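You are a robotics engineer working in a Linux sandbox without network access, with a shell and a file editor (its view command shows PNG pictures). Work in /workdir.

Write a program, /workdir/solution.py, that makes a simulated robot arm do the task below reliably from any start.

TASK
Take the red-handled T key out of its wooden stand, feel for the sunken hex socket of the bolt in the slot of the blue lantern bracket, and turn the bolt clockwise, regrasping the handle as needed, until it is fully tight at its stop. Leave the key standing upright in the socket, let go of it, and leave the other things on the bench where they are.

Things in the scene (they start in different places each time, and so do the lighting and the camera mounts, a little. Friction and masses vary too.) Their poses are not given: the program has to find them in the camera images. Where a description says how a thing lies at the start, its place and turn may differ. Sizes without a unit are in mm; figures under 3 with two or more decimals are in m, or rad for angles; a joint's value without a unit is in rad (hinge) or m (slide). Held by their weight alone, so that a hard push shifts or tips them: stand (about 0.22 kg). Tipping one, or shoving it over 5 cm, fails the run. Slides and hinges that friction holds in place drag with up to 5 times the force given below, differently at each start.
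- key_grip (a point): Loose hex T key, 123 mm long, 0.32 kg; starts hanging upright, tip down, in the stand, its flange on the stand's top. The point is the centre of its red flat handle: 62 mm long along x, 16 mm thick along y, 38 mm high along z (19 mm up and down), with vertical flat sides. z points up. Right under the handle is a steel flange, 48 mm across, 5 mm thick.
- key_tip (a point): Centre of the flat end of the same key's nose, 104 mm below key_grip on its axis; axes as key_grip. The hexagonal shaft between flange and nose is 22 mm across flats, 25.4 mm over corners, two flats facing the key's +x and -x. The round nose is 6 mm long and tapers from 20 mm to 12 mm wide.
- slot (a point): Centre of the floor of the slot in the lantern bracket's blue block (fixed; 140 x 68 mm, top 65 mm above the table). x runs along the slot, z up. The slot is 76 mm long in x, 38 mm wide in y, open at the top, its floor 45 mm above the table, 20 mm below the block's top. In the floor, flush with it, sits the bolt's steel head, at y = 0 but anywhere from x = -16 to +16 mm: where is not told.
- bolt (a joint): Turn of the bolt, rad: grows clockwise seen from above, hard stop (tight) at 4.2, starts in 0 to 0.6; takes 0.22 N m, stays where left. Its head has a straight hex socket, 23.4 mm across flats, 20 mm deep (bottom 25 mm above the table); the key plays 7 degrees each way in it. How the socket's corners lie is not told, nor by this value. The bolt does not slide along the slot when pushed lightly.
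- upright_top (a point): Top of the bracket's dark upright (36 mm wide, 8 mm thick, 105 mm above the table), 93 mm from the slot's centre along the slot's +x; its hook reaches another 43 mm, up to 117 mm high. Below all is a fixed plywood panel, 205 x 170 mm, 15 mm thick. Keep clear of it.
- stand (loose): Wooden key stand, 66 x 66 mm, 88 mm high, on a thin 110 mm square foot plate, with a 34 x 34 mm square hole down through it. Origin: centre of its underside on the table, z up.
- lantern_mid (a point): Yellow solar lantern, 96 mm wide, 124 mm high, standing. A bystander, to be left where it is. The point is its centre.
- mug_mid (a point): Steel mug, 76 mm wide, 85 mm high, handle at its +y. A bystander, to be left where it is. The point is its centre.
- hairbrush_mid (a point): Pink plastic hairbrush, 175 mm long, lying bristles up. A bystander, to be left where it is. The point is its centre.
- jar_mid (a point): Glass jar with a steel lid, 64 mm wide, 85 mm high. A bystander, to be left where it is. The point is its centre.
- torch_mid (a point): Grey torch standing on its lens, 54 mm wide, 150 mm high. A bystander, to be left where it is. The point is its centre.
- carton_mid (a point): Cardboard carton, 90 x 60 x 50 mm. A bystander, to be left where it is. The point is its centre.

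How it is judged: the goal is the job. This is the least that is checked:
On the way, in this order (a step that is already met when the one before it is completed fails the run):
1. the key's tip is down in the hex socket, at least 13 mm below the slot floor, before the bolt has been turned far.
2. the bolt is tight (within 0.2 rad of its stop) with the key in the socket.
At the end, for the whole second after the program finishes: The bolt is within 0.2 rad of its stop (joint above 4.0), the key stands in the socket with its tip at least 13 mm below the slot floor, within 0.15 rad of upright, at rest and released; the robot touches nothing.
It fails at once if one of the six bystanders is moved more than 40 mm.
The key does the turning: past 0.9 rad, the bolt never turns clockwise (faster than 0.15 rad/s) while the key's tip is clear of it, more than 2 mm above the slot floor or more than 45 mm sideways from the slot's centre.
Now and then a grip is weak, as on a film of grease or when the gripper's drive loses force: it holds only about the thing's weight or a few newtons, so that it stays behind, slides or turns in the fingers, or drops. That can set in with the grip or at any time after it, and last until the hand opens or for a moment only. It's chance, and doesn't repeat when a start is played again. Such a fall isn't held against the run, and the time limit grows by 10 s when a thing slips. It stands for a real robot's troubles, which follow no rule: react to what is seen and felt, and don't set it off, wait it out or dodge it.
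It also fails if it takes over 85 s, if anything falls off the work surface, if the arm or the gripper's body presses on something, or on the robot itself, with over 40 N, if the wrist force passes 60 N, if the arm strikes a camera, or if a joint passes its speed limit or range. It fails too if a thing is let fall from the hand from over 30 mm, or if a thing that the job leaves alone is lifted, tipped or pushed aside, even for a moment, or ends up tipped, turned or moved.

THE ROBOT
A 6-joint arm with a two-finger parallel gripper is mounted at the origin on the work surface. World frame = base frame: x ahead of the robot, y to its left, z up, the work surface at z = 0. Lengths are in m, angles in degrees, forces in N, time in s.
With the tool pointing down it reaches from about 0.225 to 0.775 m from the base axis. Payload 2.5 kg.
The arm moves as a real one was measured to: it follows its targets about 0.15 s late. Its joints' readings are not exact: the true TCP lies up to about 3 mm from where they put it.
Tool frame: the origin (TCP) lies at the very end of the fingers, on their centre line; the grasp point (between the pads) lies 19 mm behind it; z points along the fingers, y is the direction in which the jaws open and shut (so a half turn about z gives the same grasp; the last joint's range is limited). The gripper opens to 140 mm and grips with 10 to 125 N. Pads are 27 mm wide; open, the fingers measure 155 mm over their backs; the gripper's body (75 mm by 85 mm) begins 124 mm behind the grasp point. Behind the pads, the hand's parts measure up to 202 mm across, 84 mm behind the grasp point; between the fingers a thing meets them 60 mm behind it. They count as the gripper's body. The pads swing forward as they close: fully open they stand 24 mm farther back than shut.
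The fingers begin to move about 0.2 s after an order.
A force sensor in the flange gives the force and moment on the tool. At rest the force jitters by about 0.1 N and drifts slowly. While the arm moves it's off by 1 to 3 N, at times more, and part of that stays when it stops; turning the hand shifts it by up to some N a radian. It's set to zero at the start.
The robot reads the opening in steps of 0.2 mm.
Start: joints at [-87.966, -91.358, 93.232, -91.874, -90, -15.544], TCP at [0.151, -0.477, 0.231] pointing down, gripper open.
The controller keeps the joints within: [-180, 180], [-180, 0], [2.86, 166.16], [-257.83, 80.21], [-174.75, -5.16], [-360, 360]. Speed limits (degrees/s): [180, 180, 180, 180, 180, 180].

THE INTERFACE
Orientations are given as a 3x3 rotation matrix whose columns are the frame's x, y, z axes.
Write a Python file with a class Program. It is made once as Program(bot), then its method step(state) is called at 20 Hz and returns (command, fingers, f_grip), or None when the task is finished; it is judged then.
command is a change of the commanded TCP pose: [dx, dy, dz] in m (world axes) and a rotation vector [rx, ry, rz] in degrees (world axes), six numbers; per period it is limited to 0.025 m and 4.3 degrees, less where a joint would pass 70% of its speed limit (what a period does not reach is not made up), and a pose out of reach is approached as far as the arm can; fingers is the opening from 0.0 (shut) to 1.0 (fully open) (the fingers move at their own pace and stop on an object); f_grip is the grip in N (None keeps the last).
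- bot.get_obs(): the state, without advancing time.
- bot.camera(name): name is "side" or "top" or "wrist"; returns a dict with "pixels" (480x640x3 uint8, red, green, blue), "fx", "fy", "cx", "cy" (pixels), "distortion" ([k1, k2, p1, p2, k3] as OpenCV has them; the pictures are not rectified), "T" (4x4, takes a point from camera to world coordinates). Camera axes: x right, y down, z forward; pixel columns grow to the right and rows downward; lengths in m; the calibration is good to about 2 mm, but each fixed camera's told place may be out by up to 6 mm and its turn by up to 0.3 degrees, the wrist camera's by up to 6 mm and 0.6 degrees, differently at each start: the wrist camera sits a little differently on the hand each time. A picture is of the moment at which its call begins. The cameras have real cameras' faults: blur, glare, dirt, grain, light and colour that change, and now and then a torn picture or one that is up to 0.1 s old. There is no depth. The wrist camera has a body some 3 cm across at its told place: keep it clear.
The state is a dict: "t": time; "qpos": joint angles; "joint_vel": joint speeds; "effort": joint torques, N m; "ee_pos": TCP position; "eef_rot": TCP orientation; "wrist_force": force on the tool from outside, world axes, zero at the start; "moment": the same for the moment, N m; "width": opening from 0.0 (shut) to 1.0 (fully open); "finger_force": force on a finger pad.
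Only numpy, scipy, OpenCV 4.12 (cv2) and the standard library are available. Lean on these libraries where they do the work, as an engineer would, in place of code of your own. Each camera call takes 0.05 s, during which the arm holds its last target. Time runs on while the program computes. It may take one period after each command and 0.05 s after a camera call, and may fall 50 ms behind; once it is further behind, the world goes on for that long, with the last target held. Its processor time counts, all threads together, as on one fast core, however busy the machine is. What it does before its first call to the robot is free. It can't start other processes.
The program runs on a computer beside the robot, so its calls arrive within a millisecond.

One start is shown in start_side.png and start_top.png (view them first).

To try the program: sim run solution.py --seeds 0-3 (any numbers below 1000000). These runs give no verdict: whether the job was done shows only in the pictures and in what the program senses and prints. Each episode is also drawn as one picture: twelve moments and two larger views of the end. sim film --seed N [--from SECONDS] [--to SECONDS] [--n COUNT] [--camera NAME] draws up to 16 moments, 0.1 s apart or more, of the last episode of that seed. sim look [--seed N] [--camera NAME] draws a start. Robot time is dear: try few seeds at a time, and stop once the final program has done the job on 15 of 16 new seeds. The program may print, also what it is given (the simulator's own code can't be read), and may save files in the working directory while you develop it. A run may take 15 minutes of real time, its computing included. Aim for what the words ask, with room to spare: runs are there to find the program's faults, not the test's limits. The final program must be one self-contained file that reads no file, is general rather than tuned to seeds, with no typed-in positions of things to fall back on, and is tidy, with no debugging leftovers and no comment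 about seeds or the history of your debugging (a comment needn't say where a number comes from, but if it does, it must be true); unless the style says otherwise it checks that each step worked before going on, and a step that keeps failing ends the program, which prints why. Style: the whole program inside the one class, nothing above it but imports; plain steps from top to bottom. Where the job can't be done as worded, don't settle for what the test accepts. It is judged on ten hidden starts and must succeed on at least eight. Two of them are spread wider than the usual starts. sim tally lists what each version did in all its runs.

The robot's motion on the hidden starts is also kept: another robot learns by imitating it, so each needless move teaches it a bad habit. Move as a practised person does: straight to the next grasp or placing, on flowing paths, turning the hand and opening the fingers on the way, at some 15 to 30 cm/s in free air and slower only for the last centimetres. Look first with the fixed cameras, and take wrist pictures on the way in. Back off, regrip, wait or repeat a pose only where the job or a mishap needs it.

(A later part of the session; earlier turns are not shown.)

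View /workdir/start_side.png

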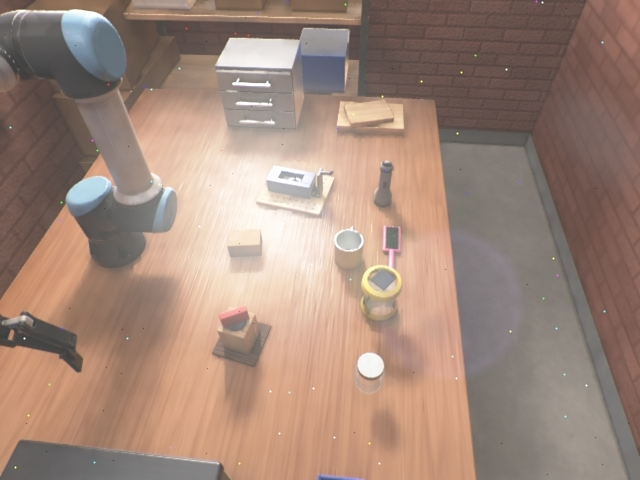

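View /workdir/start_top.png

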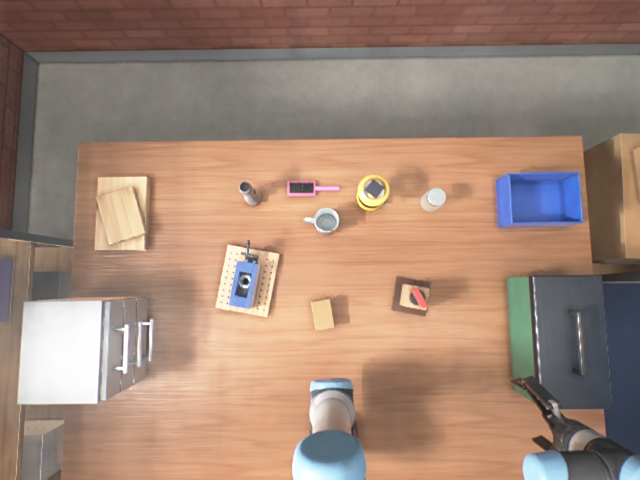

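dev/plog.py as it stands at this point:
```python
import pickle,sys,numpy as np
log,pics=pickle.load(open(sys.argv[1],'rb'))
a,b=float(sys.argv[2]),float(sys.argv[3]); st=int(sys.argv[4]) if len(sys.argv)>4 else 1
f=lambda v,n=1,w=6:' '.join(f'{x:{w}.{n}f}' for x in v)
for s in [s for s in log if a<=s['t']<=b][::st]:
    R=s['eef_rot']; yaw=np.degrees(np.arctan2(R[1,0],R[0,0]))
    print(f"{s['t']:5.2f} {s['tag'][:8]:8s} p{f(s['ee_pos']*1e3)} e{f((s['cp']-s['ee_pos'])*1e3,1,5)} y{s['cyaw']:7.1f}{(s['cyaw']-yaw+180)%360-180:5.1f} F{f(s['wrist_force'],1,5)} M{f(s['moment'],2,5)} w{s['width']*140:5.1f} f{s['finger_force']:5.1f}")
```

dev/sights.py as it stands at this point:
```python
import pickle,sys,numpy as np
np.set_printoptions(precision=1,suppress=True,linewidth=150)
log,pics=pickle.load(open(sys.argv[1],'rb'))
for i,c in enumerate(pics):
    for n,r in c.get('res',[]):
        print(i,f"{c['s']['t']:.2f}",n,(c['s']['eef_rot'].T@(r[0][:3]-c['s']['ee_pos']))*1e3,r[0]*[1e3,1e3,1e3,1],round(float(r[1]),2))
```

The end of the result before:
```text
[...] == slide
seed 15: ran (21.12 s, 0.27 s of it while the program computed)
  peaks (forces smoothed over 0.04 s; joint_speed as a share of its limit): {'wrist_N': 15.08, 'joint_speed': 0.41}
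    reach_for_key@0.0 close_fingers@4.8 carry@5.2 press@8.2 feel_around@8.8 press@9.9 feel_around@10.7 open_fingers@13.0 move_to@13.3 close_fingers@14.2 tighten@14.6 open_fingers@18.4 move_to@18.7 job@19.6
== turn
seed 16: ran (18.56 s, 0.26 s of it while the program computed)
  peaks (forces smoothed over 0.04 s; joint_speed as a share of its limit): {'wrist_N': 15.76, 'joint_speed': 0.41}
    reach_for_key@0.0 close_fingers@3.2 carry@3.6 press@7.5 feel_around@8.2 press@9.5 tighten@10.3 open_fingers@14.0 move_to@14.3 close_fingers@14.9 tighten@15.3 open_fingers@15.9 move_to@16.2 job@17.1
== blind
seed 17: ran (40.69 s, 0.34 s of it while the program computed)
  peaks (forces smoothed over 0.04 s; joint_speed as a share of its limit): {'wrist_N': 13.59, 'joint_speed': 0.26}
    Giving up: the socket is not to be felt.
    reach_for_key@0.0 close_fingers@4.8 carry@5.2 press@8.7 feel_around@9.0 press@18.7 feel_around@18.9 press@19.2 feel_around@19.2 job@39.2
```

```bash
cd /workdir; python dev/plog.py data/Flift.pkl 4.2 5.2 1; echo; python dev/plog.py data/Fbehind.pkl 4.2 6.5 2; echo; python dev/plog.py data/Fslide.pkl 6.1 7 2;  python dev/plog.py data/Fslide.pkl 8.2 15 3; echo;  python dev/plog.py data/Fturn.pkl 11.6 17 2; echo; python dev/plog.py data/Fblind.pkl 8.7 39 8; python dev/sights.py data/Fblind.pkl | tail -3
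```

```text
 4.22 carry    p 568.9 -172.3   99.3 e -0.2   0.1   1.3 y  -45.2 -0.0 F  0.8  -0.2   2.6 M 0.12 -0.13  0.01 w 13.4 f 79.3
 4.27 carry    p 568.9 -172.3   99.3 e -0.2   0.1   2.9 y  -45.2 -0.0 F  1.1  -0.6   3.0 M 0.04 -0.12  0.01 w 13.4 f 79.3
 4.32 carry    p 568.8 -172.2   99.4 e -0.0   0.0   6.3 y  -45.2 -0.0 F  0.4  -0.7  -2.5 M-0.05 -0.04  0.01 w 13.4 f 78.6
 4.37 carry    p 568.5 -172.1   99.9 e  0.2  -0.1  11.2 y  -45.2 -0.0 F -0.2  -1.0  -3.6 M 0.01  0.00  0.01 w 13.4 f 78.6
 4.42 carry    p 568.4 -172.0  101.2 e  0.3  -0.2  16.5 y  -45.2  0.0 F  0.5  -1.6  -3.6 M-0.01 -0.01  0.01 w 13.4 f 78.6
 4.47 carry    p 568.4 -172.0  103.8 e  0.4  -0.2  22.2 y  -45.2  0.0 F  0.0  -1.8  -4.0 M-0.01 -0.01  0.01 w 13.4 f 78.6
 4.52 carry    p 568.3 -172.0  107.7 e  0.4  -0.2  28.0 y  -45.2  0.0 F  0.5  -1.3  -4.5 M-0.02 -0.02  0.01 w 13.4 f 78.6
 4.57 carry    p 568.4 -172.0  113.1 e  0.3  -0.2  33.9 y  -45.2  0.0 F  0.4  -1.3  -3.3 M-0.01 -0.01  0.01 w 13.4 f 78.6
 4.62 carry    p 568.4 -172.1  120.0 e  0.3  -0.2  39.8 y  -45.2  0.0 F -0.1  -1.6  -4.9 M-0.02 -0.02  0.02 w 13.4 f 78.6
 4.67 carry    p 568.5 -172.1  128.3 e  0.2  -0.1  44.9 y  -44.7  0.5 F  0.3  -0.8  -5.4 M-0.03 -0.02  0.02 w 13.4 f 78.6
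 4.72 carry    p 568.6 -172.1  138.2 e  0.1  -0.1  48.6 y  -42.8  2.3 F -0.6  -2.0  -4.1 M-0.02 -0.01  0.02 w 13.4 f 77.6
 4.77 carry    p 568.7 -172.2  149.4 e -0.0   0.1  50.8 y  -40.7  4.3 F -0.0  -0.7  -4.6 M-0.02 -0.01  0.00 w 13.4 f 77.6
 4.82 carry    p 568.8 -172.3  161.6 e -0.9   1.4  52.0 y  -38.4  6.1 F -0.3  -1.7  -3.4 M-0.01 -0.01  0.00 w 13.4 f 77.6
 4.87 carry    p 568.9 -172.3  174.5 e -2.9   4.8  52.0 y  -35.8  7.6 F -0.4  -0.3  -4.3 M-0.04 -0.04  0.01 w 13.4 f 77.6
 4.92 carry    p 568.9 -172.1  187.6 e -6.3  10.7  50.3 y  -33.1  8.8 F  0.3  -1.9  -3.6 M-0.11 -0.07  0.01 w 13.4 f 77.6
 4.97 carry    p 568.3 -171.2  200.8 e-10.8  18.6  45.9 y  -30.1  9.9 F  0.2  -2.3  -3.2 M-0.20 -0.12  0.02 w 13.4 f 77.6
 5.02 carry    p 567.0 -168.8  213.7 e-15.6  26.9  38.5 y  -26.9 10.8 F  0.7  -3.7  -3.1 M-0.27 -0.16  0.02 w 13.4 f 77.6
 5.07 carry    p 564.5 -164.4  225.5 e-19.6  34.0  29.2 y  -23.6 11.6 F  0.4  -4.1  -2.8 M-0.30 -0.17  0.02 w 13.4 f 77.6
 5.12 carry    p 560.7 -157.7  235.6 e-22.6  39.1  19.7 y  -20.2 12.3 F  1.6  -3.3  -2.5 M-0.27 -0.16  0.03 w 13.4 f 77.7
 5.17 carry    p 555.9 -149.2  243.3 e-24.4  42.2  11.8 y  -16.6 13.0 F  3.1  -1.8   0.1 M-0.19 -0.11  0.03 w 13.4 f 77.7

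 4.24 carry    p 550.2 -186.1   99.3 e -0.2   0.1   1.2 y   55.3 -0.0 F  1.0   0.3   2.6 M-0.04 -0.10 -0.01 w 13.4 f 79.1
 4.34 carry    p 550.0 -186.0   99.4 e -0.1   0.0   6.4 y   55.3  0.0 F  1.0   0.8  -2.6 M-0.03 -0.04 -0.01 w 13.4 f 78.5
 4.44 carry    p 549.7 -185.8  101.2 e  0.3  -0.2  16.6 y   55.3 -0.0 F  0.9   1.2  -4.1 M-0.01  0.00 -0.02 w 13.4 f 78.4
 4.54 move_to  p 549.6 -185.8  107.7 e  0.3  -0.2  18.3 y   55.3  0.0 F  0.3   0.8  -4.2 M-0.01 -0.01 -0.01 w 14.3 f 50.0
 4.64 move_to  p 549.9 -186.0  118.4 e  0.0  -0.0   7.6 y   55.3 -0.0 F  0.8   0.9  -2.6 M-0.03 -0.03 -0.02 w 14.3 f 46.6
 4.74 open_fin p 550.2 -186.1  124.0 e -0.2   0.1   0.0 y   55.3 -0.0 F  0.6   0.9   0.2 M-0.01 -0.00 -0.02 w 19.0 f  0.0
 4.84 open_fin p 550.1 -186.1  125.2 e -0.2   0.1  -1.2 y   55.3 -0.0 F  0.8   0.6  -0.0 M-0.02 -0.02 -0.01 w 19.0 f  0.0
 4.94 open_fin p 550.0 -186.0  124.4 e -0.0   0.0  -0.4 y   55.3 -0.0 F  0.8   0.7  -0.7 M-0.01 -0.00 -0.02 w 19.0 f  0.0
 5.04 move_to  p 549.9 -186.0  124.1 e  0.0  -0.0  -0.1 y   55.3  0.0 F  1.0   0.8  -0.3 M-0.01  0.00 -0.02 w 41.3 f  0.0
 5.14 move_to  p 550.0 -186.0  124.0 e  0.0  -0.0  -0.0 y   55.3 -0.0 F  0.9   0.6  -0.4 M-0.01  0.00 -0.02 w 50.1 f  0.0
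 5.24 move_to  p 550.0 -186.0  124.0 e -0.0  -0.0  -0.8 y   55.3  0.0 F  0.9   0.7  -0.2 M-0.01  0.00 -0.02 w 50.1 f  0.0
 5.39 move_to  p 550.0 -186.0  123.9 e -0.3   0.1  -6.6 y   55.3  0.0 F  0.8   0.5   0.1 M-0.01  0.00 -0.02 w 50.1 f  0.0
 5.49 move_to  p 549.9 -186.1  121.7 e -0.7   0.2 -14.3 y   55.4  0.1 F  0.4   0.8   0.6 M 0.00  0.01 -0.02 w 50.1 f  0.0
 5.59 move_to  p 549.7 -186.1  115.4 e -0.7   0.2 -14.1 y   55.5  0.1 F  1.4   0.3  -0.0 M-0.01  0.01 -0.01 w 50.1 f  0.0
 5.69 move_to  p 549.2 -185.9  107.7 e -0.4   0.1  -8.7 y   55.5  0.1 F  0.8   0.2  -0.2 M-0.01  0.01 -0.02 w 50.1 f  0.0
 5.79 move_to  p 548.9 -185.8  102.2 e -0.1  -0.0  -3.2 y   55.5  0.0 F  0.2   0.6  -0.2 M-0.00  0.01 -0.02 w 50.1 f  0.0
 5.89 close_fi p 548.8 -185.8   99.9 e  0.0  -0.0  -0.9 y   55.5  0.0 F  0.8   0.8  -0.2 M-0.00  0.02 -0.02 w 50.1 f  0.0
 5.99 close_fi p 548.8 -185.8   99.2 e  0.0  -0.0  -0.2 y   55.5  0.0 F  0.6   0.5   0.2 M-0.01  0.01 -0.02 w 50.1 f  0.0
 6.09 close_fi p 548.9 -185.8   99.1 e  0.0  -0.0  -0.1 y   55.5  0.0 F  0.8   0.4   0.6 M-0.00  0.02 -0.02 w 50.1 f  0.0
 6.19 close_fi p 548.9 -185.8   99.0 e  0.0  -0.0  -0.0 y   55.5  0.0 F  1.0   0.5   0.4 M-0.01  0.01 -0.01 w 27.7 f  0.0
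 6.29 carry    p 549.1 -186.0   99.3 e -0.2   0.1   1.2 y   55.5 -0.0 F  1.0   0.5   2.3 M-0.05 -0.13 -0.01 w 13.4 f 79.1
 6.39 carry    p 548.9 -185.9   99.4 e -0.0   0.0   6.4 y   55.5 -0.0 F  0.8   0.3  -2.6 M-0.04 -0.04 -0.01 w 13.4 f 78.5
 6.49 carry    p 548.6 -185.7  101.2 e  0.3  -0.2  16.6 y   55.5  0.0 F  0.7   0.8  -3.8 M-0.01 -0.00 -0.02 w 13.4 f 78.5

 6.12 carry    p 382.2  226.1  243.4 e 18.7 -44.5  11.5 y   -1.5 -2.0 F -3.9   1.1  -1.0 M 0.18  0.01  0.04 w 13.1 f 78.0
 6.22 carry    p 391.6  204.4  251.5 e 20.1 -47.6   3.1 y   -2.6 -2.1 F -2.3   0.4  -0.5 M 0.06 -0.03  0.04 w 13.1 f 78.0
 6.32 carry    p 402.0  180.6  253.7 e 20.7 -48.5   0.5 y   -3.8 -2.2 F -3.0   0.4  -1.3 M 0.02 -0.06  0.03 w 13.1 f 78.0
 6.42 carry    p 412.7  156.1  254.1 e 20.8 -48.7  -0.3 y   -4.9 -2.3 F -2.5  -0.9  -1.6 M-0.01 -0.07  0.05 w 13.1 f 78.0
 6.52 carry    p 423.5  131.5  253.8 e 20.9 -48.8  -0.4 y   -6.1 -2.3 F -1.0   0.4  -3.2 M 0.02 -0.06  0.02 w 13.1 f 78.0
 6.62 carry    p 434.3  106.8  253.6 e 20.9 -48.9  -0.5 y   -7.3 -2.3 F -1.5   0.5  -2.9 M 0.01 -0.08  0.04 w 13.1 f 78.0
 6.72 carry    p 445.3   82.1  253.4 e 20.8 -48.9  -0.7 y   -8.4 -2.2 F -2.3  -0.6   1.1 M 0.00 -0.07  0.03 w 16.3 f  0.0
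 6.82 carry    p 456.0   57.5  252.8 e 21.1 -48.9  -0.6 y   -9.4 -2.1 F -2.7   0.6  -3.0 M-0.01 -0.10  0.04 w  9.5 f 81.2
 6.92 carry    p 466.9   32.8  252.5 e 22.6 -48.1  -1.6 y  -10.3 -1.9 F -2.5   0.2  -2.4 M-0.00 -0.05  0.03 w  9.5 f 81.2
 8.22 press    p 619.9 -126.6  178.7 e  0.9  -0.4 -11.7 y  -20.8  0.0 F -1.7   0.3  -1.8 M-0.02 -0.11  0.01 w  9.5 f 81.2
 8.37 press    p 620.4 -126.8  169.0 e  0.4  -0.2  -4.7 y  -20.8  0.0 F -2.1   0.1  -2.9 M 0.00 -0.07  0.01 w  9.5 f 81.2
 8.52 press    p 620.5 -126.8  165.0 e  0.2  -0.1  -3.4 y  -20.8  0.0 F -1.6  -0.3  -2.3 M 0.01 -0.07  0.01 w  9.5 f 81.2
 8.67 press    p 620.6 -126.9  162.1 e  0.2  -0.1  -3.2 y  -20.8 -0.0 F -2.1   0.2  -2.5 M 0.01 -0.07  0.02 w  9.5 f 81.2
 8.82 feel_aro p 621.0 -126.9  160.1 e -1.0   0.4  -0.1 y  -20.8 -0.0 F -2.7   1.0   9.8 M 0.36  0.28  0.01 w  9.5 f 82.4
 8.97 feel_aro p 620.4 -126.7  160.3 e -1.7   0.7  -0.1 y  -20.8 -0.0 F -1.9   0.4   4.9 M 0.18 -0.01  0.01 w  9.5 f 81.9
 9.12 feel_aro p 619.4 -126.2  160.5 e -0.9  -1.5  -0.1 y  -20.8 -0.0 F -0.6  -0.2   2.1 M-0.07 -0.40  0.01 w  9.5 f 81.7
 9.27 feel_aro p 618.8 -127.1  160.5 e  2.1  -2.0  -0.1 y  -20.8 -0.0 F -0.7   1.0   1.5 M 0.35 -0.46  0.01 w  9.5 f 81.6
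 9.42 feel_aro p 620.3 -128.3  160.5 e  2.7   1.3  -0.1 y  -20.8 -0.0 F -2.5   2.1   2.3 M 0.72  0.19  0.01 w  9.5 f 81.7
 9.57 feel_aro p 622.3 -127.3  160.5 e -0.6   3.2  -0.1 y  -20.8 -0.0 F -3.5   0.6   2.3 M 0.34  0.58  0.01 w  9.5 f 81.7
 9.72 feel_aro p 621.8 -125.1  160.4 e -1.4   0.7  -0.7 y  -20.8 -0.0 F -2.3  -0.7   0.3 M-0.19  0.16  0.00 w  9.5 f 81.5
 9.87 feel_aro p 620.4 -124.2  159.7 e  0.1  -0.1  -1.7 y  -20.8 -0.0 F -2.1   0.2  -2.5 M-0.00 -0.06  0.01 w  9.5 f 81.2
10.02 press    p 620.5 -124.2  158.1 e  0.1  -0.0  -2.8 y  -20.8  0.0 F -1.5   0.2  -2.5 M-0.00 -0.07  0.01 w  9.5 f 81.2
10.17 press    p 620.4 -124.2  155.7 e  0.2  -0.1  -3.1 y  -20.8 -0.0 F -2.0  -0.4  -2.4 M-0.01 -0.10  0.02 w  9.5 f 81.2
10.32 press    p 620.4 -124.2  153.1 e  0.2  -0.1  -3.2 y  -20.8 -0.0 F -1.8   0.1  -2.3 M-0.01 -0.10  0.01 w  9.5 f 81.2
10.47 press    p 620.4 -124.2  150.4 e  0.2  -0.1  -3.2 y  -20.8  0.0 F -1.5   0.0  -2.5 M-0.02 -0.08  0.02 w  9.5 f 81.2
10.62 press    p 620.4 -124.2  147.7 e  0.2  -0.1  -3.2 y  -20.8  0.0 F -1.8  -0.1  -2.7 M-0.01 -0.10  0.00 w  9.5 f 81.2
10.77 feel_aro p 621.1 -124.5  146.4 e -1.5   0.6  -0.1 y  -20.8 -0.0 F -3.0   0.4  18.0 M 0.31  0.62  0.01 w  9.5 f 83.2
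10.92 feel_aro p 620.2 -124.2  146.6 e -1.9   0.7  -0.1 y  -20.8  0.0 F -1.8   0.1   5.1 M 0.01  0.02  0.01 w  9.5 f 82.0
11.07 feel_aro p 619.0 -123.7  146.7 e -0.8  -1.6  -0.1 y  -20.8  0.0 F -0.2  -0.3   0.8 M-0.26 -0.76  0.02 w  9.5 f 81.5
11.22 feel_aro p 618.7 -124.4  146.7 e  0.7  -0.8  -0.1 y  -20.8 -0.0 F -0.0   0.1   2.4 M 0.09 -0.93  0.01 w  9.5 f 81.7
11.37 feel_aro p 619.4 -124.9  146.6 e  2.9  -0.4  -0.1 y  -20.8 -0.0 F -1.2   0.1   2.7 M 0.36 -0.40  0.01 w  9.5 f 81.7
11.52 feel_aro p 621.5 -125.1  146.7 e  1.8   2.6  -0.1 y  -20.8 -0.0 F -2.6   0.0   2.9 M 0.15  0.34  0.01 w  9.5 f 81.7
11.67 feel_aro p 622.8 -123.5  146.7 e -2.0   2.7  -0.1 y  -20.8  0.0 F -3.5  -1.4   2.9 M-0.52  0.60  0.01 w  9.5 f 81.7
11.82 feel_aro p 621.4 -121.9  146.7 e -3.2  -0.9  -0.1 y  -20.8  0.0 F -1.5  -2.5   0.9 M-1.02  0.03  0.00 w  9.5 f 81.5
11.97 feel_aro p 619.5 -122.5  146.7 e -0.1  -1.1  -0.1 y  -20.8  0.0 F -0.8  -2.1   1.6 M-0.83 -0.55  0.00 w  9.5 f 81.6
12.12 feel_aro p 619.7 -123.4  146.7 e  1.5  -2.6  -0.1 y  -20.8  0.0 F -1.1  -0.8   2.1 M-0.30 -0.39  0.01 w  9.5 f 81.7
12.27 feel_aro p 620.8 -125.2  146.7 e  3.4  -0.4  -0.1 y  -22.1 -1.3 F -1.6   0.1   3.2 M 0.02 -0.01  0.01 w  9.5 f 81.6
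12.42 feel_aro p 623.3 -125.6  146.7 e  2.1   2.8  -0.1 y  -24.1 -2.3 F -2.1  -0.5   1.9 M-0.03  0.02  0.03 w 13.6 f 28.3
12.57 feel_aro p 624.9 -123.6  146.7 e -0.9   3.6  -0.1 y  -26.0 -2.5 F -1.7  -0.8   1.8 M-0.13 -0.01  0.01 w 13.6 f 27.6
12.72 feel_aro p 624.4 -121.0  146.7 e -3.3   1.9  -0.1 y  -28.0 -2.5 F -1.0  -0.4   1.4 M-0.11 -0.09  0.01 w 13.6 f 27.4
12.87 feel_aro p 622.1 -119.6  146.8 e -4.0  -0.3  -0.1 y  -29.9 -2.5 F -1.6   0.6  14.1 M 0.09  0.10  0.08 w 10.4 f 61.8
13.02 open_fin p 619.6 -119.9  147.1 e  0.8   0.2  -0.0 y  -28.7  0.6 F  1.8  -0.7   0.4 M-0.11 -1.46  0.20 w  9.2 f 82.4
13.17 open_fin p 620.2 -119.8  147.1 e  0.2   0.1  -0.1 y  -28.7  0.3 F  1.3  -0.5   0.0 M-0.13 -1.12  0.10 w  9.2 f 82.2
13.32 move_to  p 620.3 -119.7  147.0 e  0.1   0.0   0.0 y  -28.7  0.1 F -1.3  -0.5   0.4 M 0.01 -0.05 -0.00 w 44.0 f  0.0
13.47 move_to  p 620.4 -119.7  147.1 e  0.0  -0.1  -0.7 y  -28.6  0.1 F -1.4  -0.2   0.3 M 0.01 -0.04  0.00 w 50.1 f  0.0
13.67 move_to  p 620.5 -119.9  146.3 e  0.4  -1.4 -11.2 y  -25.8  2.8 F -1.6   0.3   0.6 M 0.01 -0.06  0.00 w 50.1 f  0.0
13.82 move_to  p 621.0 -120.9  138.4 e  0.6  -2.2 -17.3 y  -21.4  5.0 F -1.2  -0.0   1.8 M 0.01 -0.07 -0.00 w 50.1 f  0.0
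13.97 move_to  p 621.4 -122.6  125.1 e  0.4  -1.2  -9.1 y  -20.5  2.2 F -2.5   0.5  -0.4 M-0.01 -0.06  0.01 w 50.1 f  0.0
14.12 move_to  p 621.7 -123.5  117.8 e  0.2  -0.3  -1.8 y  -20.5  0.5 F -1.8   0.0  -0.2 M-0.01 -0.07  0.02 w 50.1 f  0.0
14.27 close_fi p 621.8 -123.8  116.2 e  0.0  -0.0  -0.2 y  -20.5  0.1 F -2.0   0.1   0.7 M 0.00 -0.07  0.02 w 50.1 f  0.0
14.42 close_fi p 621.8 -123.8  116.0 e  0.0  -0.0  -0.0 y  -20.5  0.0 F -1.9  -0.1   0.5 M 0.01 -0.07  0.01 w 40.1 f  0.0
14.57 tighten  p 621.9 -124.1  116.3 e -0.1   0.2   0.7 y  -21.0 -0.5 F -3.6  -0.8   3.8 M-0.24  0.45  0.02 w 13.4 f 79.3
14.72 tighten  p 621.7 -124.0  116.5 e -0.0   0.0   0.6 y  -25.5 -4.5 F -2.2  -0.7  -2.0 M-0.22  0.08  0.01 w 13.4 f 78.7
14.87 tighten  p 621.4 -123.9  116.6 e  0.2  -0.1   0.4 y  -34.5-10.1 F -1.8  -1.1  -2.3 M-0.31  0.16  0.01 w 13.4 f 78.6

11.61 tighten  p 552.2  177.5  116.7 e  0.1  -0.3   0.2 y  -45.0-14.8 F  0.6  -0.7  -2.3 M-0.61  0.17  0.95 w 13.1 f 79.4
11.71 tighten  p 552.1  177.2  116.7 e  0.1  -0.3   0.2 y  -52.5-14.8 F  1.4  -1.2  -2.1 M-0.57  0.26  0.95 w 13.1 f 79.4
11.81 tighten  p 552.0  177.0  116.7 e  0.1  -0.3   0.3 y  -60.0-14.8 F  1.0  -0.6  -1.8 M-0.53  0.34  0.95 w 13.4 f 77.4
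11.91 tighten  p 551.8  176.8  116.7 e  0.0  -0.3   0.3 y  -67.5-14.8 F  0.4  -0.2  -1.4 M-0.46  0.43  0.94 w 13.4 f 77.4
12.01 tighten  p 551.7  176.6  116.7 e -0.0  -0.3   0.3 y  -75.0-14.8 F -1.2  -0.7  -1.6 M-0.40  0.52  0.96 w 13.4 f 77.5
12.11 tighten  p 551.5  176.4  116.7 e -0.0  -0.3   0.3 y  -82.5-14.8 F -1.0  -0.4  -1.4 M-0.31  0.56  0.95 w 13.4 f 77.5
12.21 tighten  p 551.3  176.3  116.7 e -0.0  -0.3   0.3 y  -90.0-14.8 F -2.4  -0.3  -0.6 M-0.22  0.64  0.96 w 13.4 f 77.5
12.31 tighten  p 551.1  176.2  116.7 e -0.1  -0.3   0.3 y  -97.5-14.8 F -2.3  -0.4  -1.1 M-0.12  0.67  0.98 w 13.4 f 77.5
12.41 tighten  p 550.9  176.1  116.7 e -0.1  -0.3   0.3 y -105.0-14.8 F -3.3  -0.0  -0.9 M-0.01  0.70  0.97 w 13.4 f 77.5
12.51 tighten  p 550.6  176.0  116.7 e -0.1  -0.2   0.3 y -112.5-14.8 F -3.0  -0.4  -1.1 M 0.09  0.70  0.99 w 13.4 f 77.5
12.61 tighten  p 550.4  176.0  116.7 e -0.1  -0.2   0.3 y -120.0-14.8 F -4.9   0.7  -2.3 M 0.20  0.72  1.00 w 13.4 f 77.5
12.71 tighten  p 550.1  176.0  116.7 e -0.1  -0.2   0.3 y -127.5-14.8 F -3.0   1.7  -2.5 M 0.31  0.70  1.00 w 13.4 f 77.5
12.81 tighten  p 549.9  176.0  116.7 e -0.1  -0.2   0.3 y -135.0-14.8 F -3.9   1.8  -2.5 M 0.43  0.68  1.01 w 13.4 f 77.4
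12.91 tighten  p 549.6  176.1  116.7 e -0.1  -0.2   0.3 y -142.5-14.8 F -4.3   4.3  -1.9 M 0.60  0.66  1.03 w 13.4 f 77.5
13.01 tighten  p 549.4  176.2  116.7 e -0.1  -0.1   0.3 y -150.0-14.8 F -4.6   3.6  -1.9 M 0.73  0.61  1.04 w 13.4 f 77.5
13.11 tighten  p 549.2  176.4  116.7 e -0.1  -0.1   0.3 y -156.4-13.7 F -5.0   3.4  -2.9 M 0.80  0.52  1.05 w 13.4 f 77.5
13.21 tighten  p 549.0  176.5  116.7 e -0.0  -0.0   0.3 y -161.3-11.4 F -3.3   3.9  -2.3 M 0.85  0.41  1.05 w 13.4 f 77.4
13.31 tighten  p 548.8  176.7  116.7 e -0.0  -0.0   0.3 y -165.0 -9.0 F -3.8   4.2  -3.6 M 0.85  0.28  1.05 w 13.4 f 77.3
13.41 tighten  p 548.7  176.9  116.7 e  0.0  -0.0   0.3 y -167.9 -7.0 F -3.6   4.4  -3.2 M 0.79  0.15  1.05 w 13.4 f 77.4
13.51 tighten  p 548.6  177.0  116.7 e  0.1  -0.0   0.3 y -170.4 -5.7 F -2.9   4.1  -3.4 M 0.73  0.07  1.05 w 13.4 f 77.5
13.61 tighten  p 548.5  177.2  116.7 e  0.1  -0.0   0.3 y -172.9 -5.2 F -2.9   4.3  -2.4 M 0.68  0.02  1.06 w 13.4 f 77.5
13.71 tighten  p 548.4  177.3  116.7 e  0.1  -0.1   0.3 y -175.4 -5.0 F -2.8   4.2  -2.6 M 0.63 -0.01  1.06 w 13.4 f 77.4
13.81 tighten  p 548.4  177.4  116.7 e  0.1  -0.1   0.3 y -177.9 -5.0 F -2.6   4.7  -3.1 M 0.59 -0.03  1.07 w 13.4 f 77.4
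13.91 tighten  p 548.4  177.5  116.8 e  0.1  -0.0   0.2 y -180.4 -5.0 F -2.8   3.8  -1.4 M 0.46  0.15  0.83 w 14.8 f 37.0
14.01 open_fin p 548.4  177.5  116.8 e  0.1  -0.1   0.1 y -176.7  1.2 F -3.3   4.4  -1.1 M 0.38  0.16  0.71 w 16.3 f 23.0
14.11 open_fin p 548.4  177.5  116.9 e  0.1  -0.1   0.1 y -176.7  1.0 F -3.0   3.7  -0.5 M 0.35  0.15  0.59 w 16.5 f 19.3
14.21 open_fin p 548.5  177.5  116.9 e  0.0  -0.0   0.0 y -176.7  0.4 F -2.8   3.7   0.4 M 0.16  0.13  0.13 w 26.2 f  0.0
14.31 move_to  p 548.5  177.4  117.0 e -0.1   0.0  -0.0 y -175.4  1.4 F -3.0   3.6   0.1 M 0.15  0.12  0.13 w 49.1 f  0.0
14.41 move_to  p 548.5  177.4  117.0 e -0.1   0.0  -0.0 y -175.4  0.7 F -3.2   3.9  -0.2 M 0.16  0.14  0.14 w 50.1 f  0.0
14.56 move_to  p 548.4  177.5  117.0 e  1.3   0.5  -0.6 y -169.5  6.0 F -3.2   3.6  -0.4 M 0.15  0.15  0.13 w 50.1 f  0.0
14.66 move_to  p 548.8  177.6  116.8 e  1.7   0.6  -0.8 y -165.9  7.7 F -3.4   3.4   0.1 M 0.16  0.16  0.14 w 50.1 f  0.0
14.76 move_to  p 549.8  177.9  116.4 e  0.8   0.3  -0.4 y -165.9  3.3 F -3.0   3.0  -0.3 M 0.13  0.14  0.14 w 50.1 f  0.0
14.86 close_fi p 550.3  178.1  116.1 e  0.2   0.1  -0.1 y -165.9  1.1 F -3.4   3.1   0.3 M 0.14  0.12  0.13 w 50.1 f  0.0
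14.96 close_fi p 550.5  178.2  116.0 e  0.1   0.0  -0.0 y -165.9  0.3 F -3.4   2.7   0.2 M 0.14  0.13  0.13 w 50.1 f  0.0
15.06 close_fi p 550.5  178.2  116.0 e  0.0  -0.0  -0.0 y -165.9  0.1 F -3.2   3.1   0.3 M 0.13  0.14  0.12 w 50.1 f  0.0
15.16 close_fi p 550.6  178.2  116.0 e  0.0  -0.0   0.0 y -165.9  0.0 F -3.2   3.0   0.2 M 0.13  0.13  0.13 w 27.7 f  0.0
15.26 tighten  p 550.8  178.2  116.3 e -0.2  -0.0  -0.3 y -166.4 -0.5 F -3.9   2.6   3.0 M 0.08  0.34  0.13 w 13.4 f 79.3
15.36 tighten  p 550.7  178.2  116.3 e -0.3  -0.0  -0.3 y -168.6 -2.6 F -3.6   3.0   3.5 M 0.09  0.26  0.14 w 13.4 f 79.3
15.46 tighten  p 550.7  178.2  116.3 e -0.3  -0.0  -0.3 y -171.1 -4.1 F -3.8   2.8   3.0 M 0.08  0.27  0.15 w 13.4 f 79.3
15.56 tighten  p 550.6  178.2  116.3 e -0.3  -0.0  -0.3 y -173.6 -4.7 F -3.5   2.7   3.4 M 0.06  0.23  0.32 w 13.4 f 79.3
15.66 tighten  p 550.5  178.2  116.3 e -0.3  -0.1  -0.3 y -176.1 -4.9 F -3.4   3.2   4.0 M 0.07  0.11  0.70 w 13.4 f 79.4
15.76 tighten  p 550.5  178.1  116.3 e -0.3  -0.0  -0.3 y -178.6 -4.9 F -3.2   3.1   3.4 M 0.00  0.04  1.04 w 13.4 f 79.8
15.86 open_fin p 550.5  178.1  116.3 e -0.3  -0.1  -0.3 y -175.7  0.5 F -2.9   3.7   2.9 M-0.01 -0.01  1.22 w 13.4 f 80.1
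15.96 open_fin p 550.5  178.1  116.3 e -0.2  -0.0  -0.3 y -173.2  4.3 F -2.6   2.8   2.4 M-0.00 -0.05  0.90 w 13.4 f 79.6
16.06 open_fin p 550.4  178.1  116.3 e -0.2  -0.0  -0.3 y -173.2  2.0 F -2.6   3.4   2.6 M 0.08 -0.01  0.37 w 13.4 f 79.2
16.16 move_to  p 550.2  178.1  116.0 e  0.0  -0.0   0.8 y -173.2  0.6 F -3.1   4.0   0.5 M 0.16  0.13  0.13 w 35.7 f  0.0
16.26 move_to  p 550.1  178.1  116.1 e  0.1  -0.0   6.6 y -173.2  0.2 F -3.3   3.3  -0.2 M 0.16  0.13  0.13 w 49.8 f  0.0
16.36 move_to  p 550.1  178.1  118.2 e  0.1   0.0  16.5 y -173.2  0.1 F -2.9   3.2  -0.9 M 0.14  0.12  0.13 w 50.1 f  0.0
16.46 move_to  p 550.0  178.1  125.0 e  0.2   0.0  27.6 y -173.2  0.0 F -3.0   4.2  -0.8 M 0.16  0.14  0.14 w 50.1 f  0.0
16.56 move_to  p 550.1  178.1  137.2 e  0.1   0.0  31.3 y -173.2  0.0 F -3.5   3.0  -0.9 M 0.14  0.14  0.13 w 50.1 f  0.0
16.66 move_to  p 550.4  178.1  153.3 e -0.2  -0.0  25.4 y -173.2  0.0 F -2.6   3.4  -0.2 M 0.14  0.14  0.13 w 50.1 f  0.0
16.76 move_to  p 550.5  178.1  167.5 e -0.3  -0.0  16.7 y -173.2 -0.0 F -2.9   2.9   0.4 M 0.14  0.15  0.14 w 50.1 f  0.0
16.86 move_to  p 550.5  178.1  177.4 e -0.3  -0.0   8.6 y -173.2 -0.0 F -3.1   2.7   0.7 M 0.14  0.15  0.14 w 50.1 f  0.0
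16.96 move_to  p 550.4  178.1  183.0 e -0.2  -0.0   3.0 y -173.2 -0.0 F -3.5   3.1   0.1 M 0.13  0.14  0.13 w 50.1 f  0.0

 8.74 press    p 499.8 -167.9  142.8 e  0.2  -0.1  -4.7 y  -42.6 -0.0 F -0.8   0.1  -2.9 M-0.01 -0.03 -0.02 w 13.4 f 78.2
 9.14 feel_aro p 500.1 -168.1  135.8 e -1.3   1.4  -0.1 y  -42.6 -0.0 F -4.1   0.8  13.5 M 0.63  1.36  0.00 w 13.4 f 80.1
 9.54 feel_aro p 497.6 -166.9  136.1 e  0.5  -2.9  -0.1 y  -42.6 -0.0 F -0.4   0.2   1.4 M 0.26 -0.30 -0.01 w 13.4 f 78.7
 9.94 feel_aro p 501.1 -168.4  136.2 e -1.1   3.1  -0.1 y  -42.6  0.0 F -1.7  -1.7   2.0 M-0.35  0.16 -0.01 w 13.4 f 78.8
10.34 feel_aro p 497.4 -167.3  136.1 e  1.3  -3.1  -0.1 y  -43.2 -0.7 F -0.8   0.8   1.4 M 0.35 -0.11 -0.00 w 13.4 f 78.6
10.74 feel_aro p 502.1 -168.9  136.2 e  0.6   3.7  -0.1 y  -48.4 -2.5 F -1.7  -0.9   2.1 M-0.30  0.26 -0.01 w 13.4 f 78.8
11.14 feel_aro p 499.6 -163.5  136.1 e -3.9  -0.3  -0.1 y  -53.6 -2.6 F  0.4  -0.4   0.2 M-0.05 -0.30  0.01 w 13.4 f 78.6
11.54 feel_aro p 493.6 -165.3  135.9 e -0.9  -1.7  -0.1 y  -58.1 -2.2 F  0.5   0.8   1.2 M 0.32 -0.26  0.01 w 13.4 f 78.7
11.94 feel_aro p 493.7 -169.0  135.9 e  2.3  -1.5  -0.1 y  -63.3 -2.6 F -0.9   1.2   2.9 M 0.33  0.34  0.00 w 13.4 f 78.9
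12.34 feel_aro p 499.5 -171.1  136.1 e  3.7   0.1  -0.1 y  -68.5 -2.5 F -1.6  -0.2   3.7 M 0.06  0.54 -0.01 w 13.4 f 78.9
12.74 feel_aro p 506.7 -170.6  136.2 e  2.9   1.0  -0.1 y  -73.7 -2.5 F -1.1   0.1   2.7 M-0.09  0.45  0.00 w 13.4 f 78.8
13.14 feel_aro p 511.3 -168.6  136.2 e  0.8   1.3  -0.1 y  -74.2  1.5 F -0.7  -0.9   1.5 M-0.22  0.32  0.01 w 13.4 f 78.8
13.54 feel_aro p 511.6 -166.3  136.2 e -1.4   1.2  -0.1 y  -69.0  2.5 F -0.0  -1.0   1.3 M-0.24 -0.21  0.00 w 13.4 f 78.6
13.94 feel_aro p 507.8 -164.4  136.2 e -1.3   0.4  -0.7 y  -64.5  1.9 F  0.7  -2.2  -0.6 M-0.76 -0.33 -0.00 w 13.4 f 78.6
14.34 feel_aro p 504.2 -164.2  136.2 e -3.7   0.5  -0.1 y  -59.9  2.5 F  1.0  -1.4   0.6 M-0.49 -0.38  0.00 w 13.4 f 78.7
14.74 feel_aro p 496.6 -163.6  136.1 e -4.0   0.1  -0.1 y  -54.7  2.5 F  0.9   0.3  -0.4 M-0.06 -0.27 -0.01 w 13.4 f 78.6
15.14 feel_aro p 491.4 -163.6  135.7 e -1.8  -0.1  -0.1 y  -50.8  2.0 F  1.0   0.3   1.4 M 0.09 -0.32 -0.00 w 13.4 f 78.7
15.54 feel_aro p 487.2 -164.1  135.7 e -2.2  -0.5  -0.1 y  -45.6  2.5 F  0.1   0.3   0.6 M 0.06 -0.38 -0.00 w 13.4 f 78.6
15.94 feel_aro p 483.9 -165.2  135.7 e -0.8  -0.8  -0.1 y  -40.4  2.5 F  0.4   0.6   0.6 M 0.21 -0.34 -0.01 w 13.4 f 78.6
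16.34 feel_aro p 483.6 -166.6  135.7 e  0.7  -0.8  -0.1 y  -35.2  2.5 F -1.2   1.0   2.4 M 0.52  0.17 -0.01 w 13.4 f 78.7
16.74 feel_aro p 485.8 -168.2  135.7 e  2.0  -0.8  -0.1 y  -30.0  2.5 F -2.2   0.4   3.1 M 0.29  0.54 -0.02 w 13.4 f 78.9
17.14 feel_aro p 490.4 -169.8  135.7 e  3.1  -0.7  -0.1 y  -24.8  2.6 F -2.9  -0.5   2.4 M 0.17  0.54 -0.04 w 13.4 f 78.9
17.54 feel_aro p 497.0 -171.2  135.9 e  3.3  -0.2  -0.1 y  -19.6  2.6 F -1.4  -0.6   4.7 M-0.27 -0.07 -0.04 w 13.4 f 79.0
17.94 feel_aro p 504.0 -171.9  136.2 e  3.5  -0.0  -0.1 y  -14.5  2.6 F -3.2  -0.3   3.0 M 0.05  0.47 -0.04 w 13.4 f 78.9
18.34 feel_aro p 510.8 -171.9  136.2 e  2.9   0.3  -0.1 y   -9.3  2.6 F -2.6  -0.6   2.5 M 0.02  0.40 -0.04 w 13.4 f 78.8
18.74 press    p 514.6 -171.2  134.9 e  0.1  -0.1  -2.2 y   -9.8 -0.1 F -2.1  -1.0  -2.4 M 0.01 -0.10 -0.05 w 13.4 f 78.2
19.14 feel_aro p 515.7 -171.1  131.6 e  0.1   0.0  -1.7 y   -9.8 -0.0 F  0.2  -1.1  -0.9 M-0.06 -0.80 -0.04 w 13.4 f 78.4
19.54 feel_aro p 517.7 -171.3  130.3 e  1.2   0.9  -0.1 y   -9.8 -0.0 F -2.1  -1.3   0.9 M-0.02  0.14 -0.04 w 13.4 f 78.7
19.94 feel_aro p 516.3 -169.9  130.3 e  0.1  -0.1  -1.9 y   -9.8  0.0 F  1.1  -3.6  -0.6 M-0.85 -1.32 -0.04 w 13.4 f 78.5
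20.34 feel_aro p 517.9 -173.1  130.2 e  3.0   0.6  -0.1 y   -9.8 -0.0 F -2.1  -0.1   2.7 M 0.41  0.19 -0.05 w 13.4 f 78.9
20.74 feel_aro p 519.4 -169.7  130.3 e -3.4  -0.6  -0.1 y  -11.1 -1.3 F -0.7  -1.4   0.9 M-0.17 -0.35 -0.03 w 13.4 f 78.7
21.14 feel_aro p 517.3 -174.1  130.3 e  3.4  -1.7  -0.1 y  -16.3 -2.5 F -0.0  -0.9   1.7 M 0.54 -0.41 -0.02 w 13.4 f 78.6
21.54 feel_aro p 523.6 -173.1  130.2 e  0.3   3.1  -0.1 y  -21.5 -2.6 F -5.4  -1.0   4.6 M 0.04  1.58 -0.03 w 13.4 f 79.0
21.94 feel_aro p 519.2 -168.5  130.3 e -4.0   0.5  -0.1 y  -26.7 -2.5 F -1.1  -4.3   0.1 M-1.35 -0.17 -0.01 w 13.4 f 78.5
22.34 feel_aro p 517.3 -171.1  130.3 e  0.3  -4.1  -0.1 y  -30.6 -2.5 F -0.4  -0.1   1.3 M 0.15 -0.39 -0.03 w 13.4 f 78.7
22.74 feel_aro p 521.1 -176.0  130.2 e  2.5   2.2  -0.1 y  -35.8 -2.6 F -4.3   2.6   4.7 M 1.22  1.14 -0.03 w 13.4 f 79.1
23.14 feel_aro p 520.6 -170.1  130.3 e -3.7   1.2  -0.1 y  -41.0 -2.5 F -0.2  -1.9   1.0 M-0.46 -0.25 -0.00 w 13.4 f 78.6
23.54 feel_aro p 516.9 -170.9  130.2 e  0.0  -3.3  -0.1 y  -42.7 -0.1 F  0.1  -0.6   1.9 M-0.06 -0.66 -0.02 w 13.4 f 78.8
23.94 feel_aro p 520.2 -175.4  130.2 e  3.7   0.4  -0.1 y  -37.5  2.5 F -2.5   1.5   2.8 M 0.65  0.52 -0.04 w 13.4 f 78.9
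24.34 feel_aro p 523.1 -172.2  130.2 e -2.6   3.7  -0.1 y  -32.3  2.6 F -3.8  -2.3   2.7 M-0.75  1.12 -0.02 w 13.4 f 78.9
24.74 feel_aro p 517.2 -168.6  130.5 e -0.9  -3.3  -0.1 y  -27.2  2.6 F  2.7  -2.3   0.1 M-1.06 -1.46 -0.02 w 13.4 f 78.5
25.14 feel_aro p 517.7 -172.9  130.2 e  3.1  -0.2  -0.1 y  -23.3  2.2 F -1.6   1.1   3.9 M 0.48  0.27 -0.03 w 13.4 f 78.9
25.54 feel_aro p 522.2 -169.9  130.2 e -1.5   3.1  -0.1 y  -18.1  2.6 F -2.4  -2.8   1.9 M-0.88  0.61 -0.03 w 13.4 f 78.8
25.94 feel_aro p 517.7 -169.1  130.3 e  0.1  -0.1  -1.9 y  -14.8  0.8 F  0.9  -3.0  -0.6 M-0.73 -0.98 -0.02 w 13.4 f 78.5
26.34 feel_aro p 517.1 -172.7  130.2 e  2.2  -2.9  -0.1 y   -9.6  2.5 F -0.5   0.5   2.1 M 0.62 -0.32 -0.04 w 13.4 f 78.8
26.74 feel_aro p 522.9 -174.1  130.2 e  0.7   3.0  -0.1 y   -4.4  2.6 F -5.5   0.5   5.2 M 0.54  1.51 -0.05 w 13.4 f 79.1
27.14 feel_aro p 520.3 -168.4  130.3 e -3.7   1.2  -0.1 y    0.8  2.6 F -0.9  -5.2  -0.3 M-1.31 -0.04 -0.03 w 13.4 f 78.5
27.54 feel_aro p 517.4 -170.8  130.2 e  0.5  -2.3  -0.1 y    4.7  2.0 F -0.5  -0.9   2.3 M 0.12 -0.38 -0.04 w 13.4 f 78.8
27.94 feel_aro p 521.5 -174.2  130.2 e  3.1   2.1  -0.1 y    9.9  2.5 F -2.9  -1.3   3.5 M 0.23  0.94 -0.06 w 13.4 f 78.9
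28.34 feel_aro p 522.0 -169.5  130.3 e -4.1   1.6  -0.1 y   15.1  2.6 F -2.8  -3.8   1.2 M-0.73  0.24 -0.06 w 13.4 f 78.8
28.74 feel_aro p 517.2 -169.6  130.0 e -0.9  -1.7  -0.1 y   18.3  1.5 F  0.5  -2.8   8.7 M-0.31 -0.55 -0.05 w 13.4 f 79.5
29.14 feel_aro p 518.1 -174.2  130.2 e  3.3  -1.1  -0.1 y   23.5  2.5 F -1.9   0.4   2.9 M 0.94  0.14 -0.07 w 13.4 f 78.9
29.54 feel_aro p 523.5 -173.3  130.2 e -0.9   3.6  -0.1 y   19.7 -2.4 F -5.4  -1.0   6.0 M 0.54  1.60 -0.08 w 13.4 f 79.2
29.94 feel_aro p 520.3 -167.5  130.3 e -3.2  -1.2  -0.1 y   14.5 -2.5 F -1.9  -6.8  -0.2 M-1.87  0.09 -0.07 w 13.4 f 78.5
30.34 feel_aro p 517.3 -171.4  130.3 e  2.2  -2.9  -0.1 y   10.0 -2.4 F -0.5  -0.7   1.5 M 0.40 -0.24 -0.05 w 13.4 f 78.7
30.74 feel_aro p 522.9 -173.0  130.2 e  1.6   3.2  -0.1 y    4.8 -2.5 F -4.4  -1.2   4.0 M 0.22  0.98 -0.07 w 13.4 f 78.9
31.14 feel_aro p 520.3 -168.4  130.3 e -4.1   0.7  -0.1 y   -0.4 -2.5 F -1.0  -4.6  -0.4 M-1.25 -0.04 -0.04 w 13.4 f 78.5
31.54 feel_aro p 517.7 -170.0  130.1 e -1.0  -2.5  -0.1 y   -3.7 -2.0 F -0.5  -1.2   4.7 M-0.03 -0.48 -0.04 w 13.4 f 79.0
31.94 feel_aro p 519.5 -175.0  130.2 e  3.7   0.0  -0.1 y   -8.9 -2.6 F -2.5   1.0   3.4 M 0.93  0.28 -0.05 w 13.4 f 78.9
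32.34 feel_aro p 523.3 -172.0  130.2 e -2.4   3.7  -0.1 y  -14.1 -2.5 F -3.9  -2.7   3.0 M-0.68  1.13 -0.03 w 13.4 f 78.9
32.74 feel_aro p 517.5 -168.5  130.5 e -0.3  -1.8  -0.1 y  -18.6 -1.9 F  1.5  -4.0  -0.4 M-1.09 -1.32 -0.02 w 13.4 f 78.5
33.14 feel_aro p 518.6 -172.6  130.2 e  3.3  -0.9  -0.1 y  -23.2 -2.4 F -1.9   0.3   1.8 M 0.25  0.35 -0.03 w 13.4 f 78.8
33.54 feel_aro p 523.5 -170.8  130.2 e -2.2   2.8  -0.1 y  -28.3 -2.5 F -5.3  -3.7   3.2 M-1.11  1.59 -0.02 w 13.4 f 78.9
33.94 feel_aro p 517.4 -169.9  130.3 e -0.3  -0.9  -0.1 y  -32.2 -1.4 F  1.7  -1.7   0.7 M-0.45 -0.82 -0.00 w 13.4 f 78.6
34.34 feel_aro p 518.6 -174.4  130.2 e  3.4  -0.9  -0.1 y  -37.4 -2.5 F -2.2   0.1   2.2 M 0.35  0.35 -0.02 w 13.4 f 78.9
34.74 feel_aro p 523.3 -172.7  130.2 e -2.6   3.3  -0.1 y  -42.6 -2.5 F -4.4  -1.1   4.5 M-0.45  1.42 -0.01 w 13.4 f 79.0
35.14 feel_aro p 517.2 -169.3  130.4 e -1.5  -2.8  -0.1 y  -39.8  2.3 F  2.9  -1.9   0.1 M-0.82 -1.26 -0.01 w 13.4 f 78.5
35.54 feel_aro p 517.2 -173.2  130.2 e  2.9  -1.2  -0.1 y  -35.9  2.2 F -0.8   2.1   3.9 M 0.60 -0.00 -0.03 w 13.4 f 79.0
35.94 feel_aro p 523.2 -172.4  130.2 e  0.4   3.1  -0.1 y  -30.7  2.6 F -3.9  -2.0   3.7 M-0.57  1.31 -0.03 w 13.4 f 79.0
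36.34 feel_aro p 519.0 -168.3  130.3 e -3.5  -0.5  -0.1 y  -25.5  2.6 F -0.3  -4.0   0.3 M-1.48 -0.36 -0.01 w 13.4 f 78.6
36.74 feel_aro p 516.5 -171.5  130.2 e  1.4  -2.3  -0.1 y  -21.6  2.0 F  0.9   0.2   2.6 M 0.18 -0.64 -0.04 w 13.4 f 78.9
37.14 feel_aro p 521.8 -173.1  130.3 e  1.5   3.4  -0.1 y  -16.4  2.6 F -2.1  -1.9   2.2 M-0.23  0.36 -0.04 w 13.4 f 78.8
37.54 feel_aro p 520.4 -168.3  130.3 e -3.5  -0.4  -0.1 y  -11.2  2.6 F -1.0  -4.3   0.2 M-1.62  0.05 -0.02 w 13.4 f 78.5
37.94 feel_aro p 517.0 -170.1  130.3 e -1.4  -3.1  -0.1 y   -7.3  2.4 F  0.6  -1.7   0.8 M-0.34 -0.95 -0.04 w 13.4 f 78.8
38.34 feel_aro p 518.2 -175.2  130.3 e  3.4  -1.0  -0.1 y   -2.1  2.5 F -1.8   2.7   3.1 M 1.47  0.10 -0.06 w 13.4 f 78.9
38.74 feel_aro p 523.2 -173.4  130.2 e -0.9   4.2  -0.1 y    3.1  2.6 F -4.3  -0.7   4.0 M 0.29  1.23 -0.07 w 13.4 f 79.1
12 7.29 socket [100.9  26.5 194.6] [ 517.  -173.7   45.    10.9] 0.59
13 7.44 socket [ 73.8  10.3 186.5] [ 517.4 -173.    45.     9.2] 0.65
14 7.59 socket [ 50.1   0.9 178. ] [ 517.6 -172.4   45.    10. ] 0.66
```

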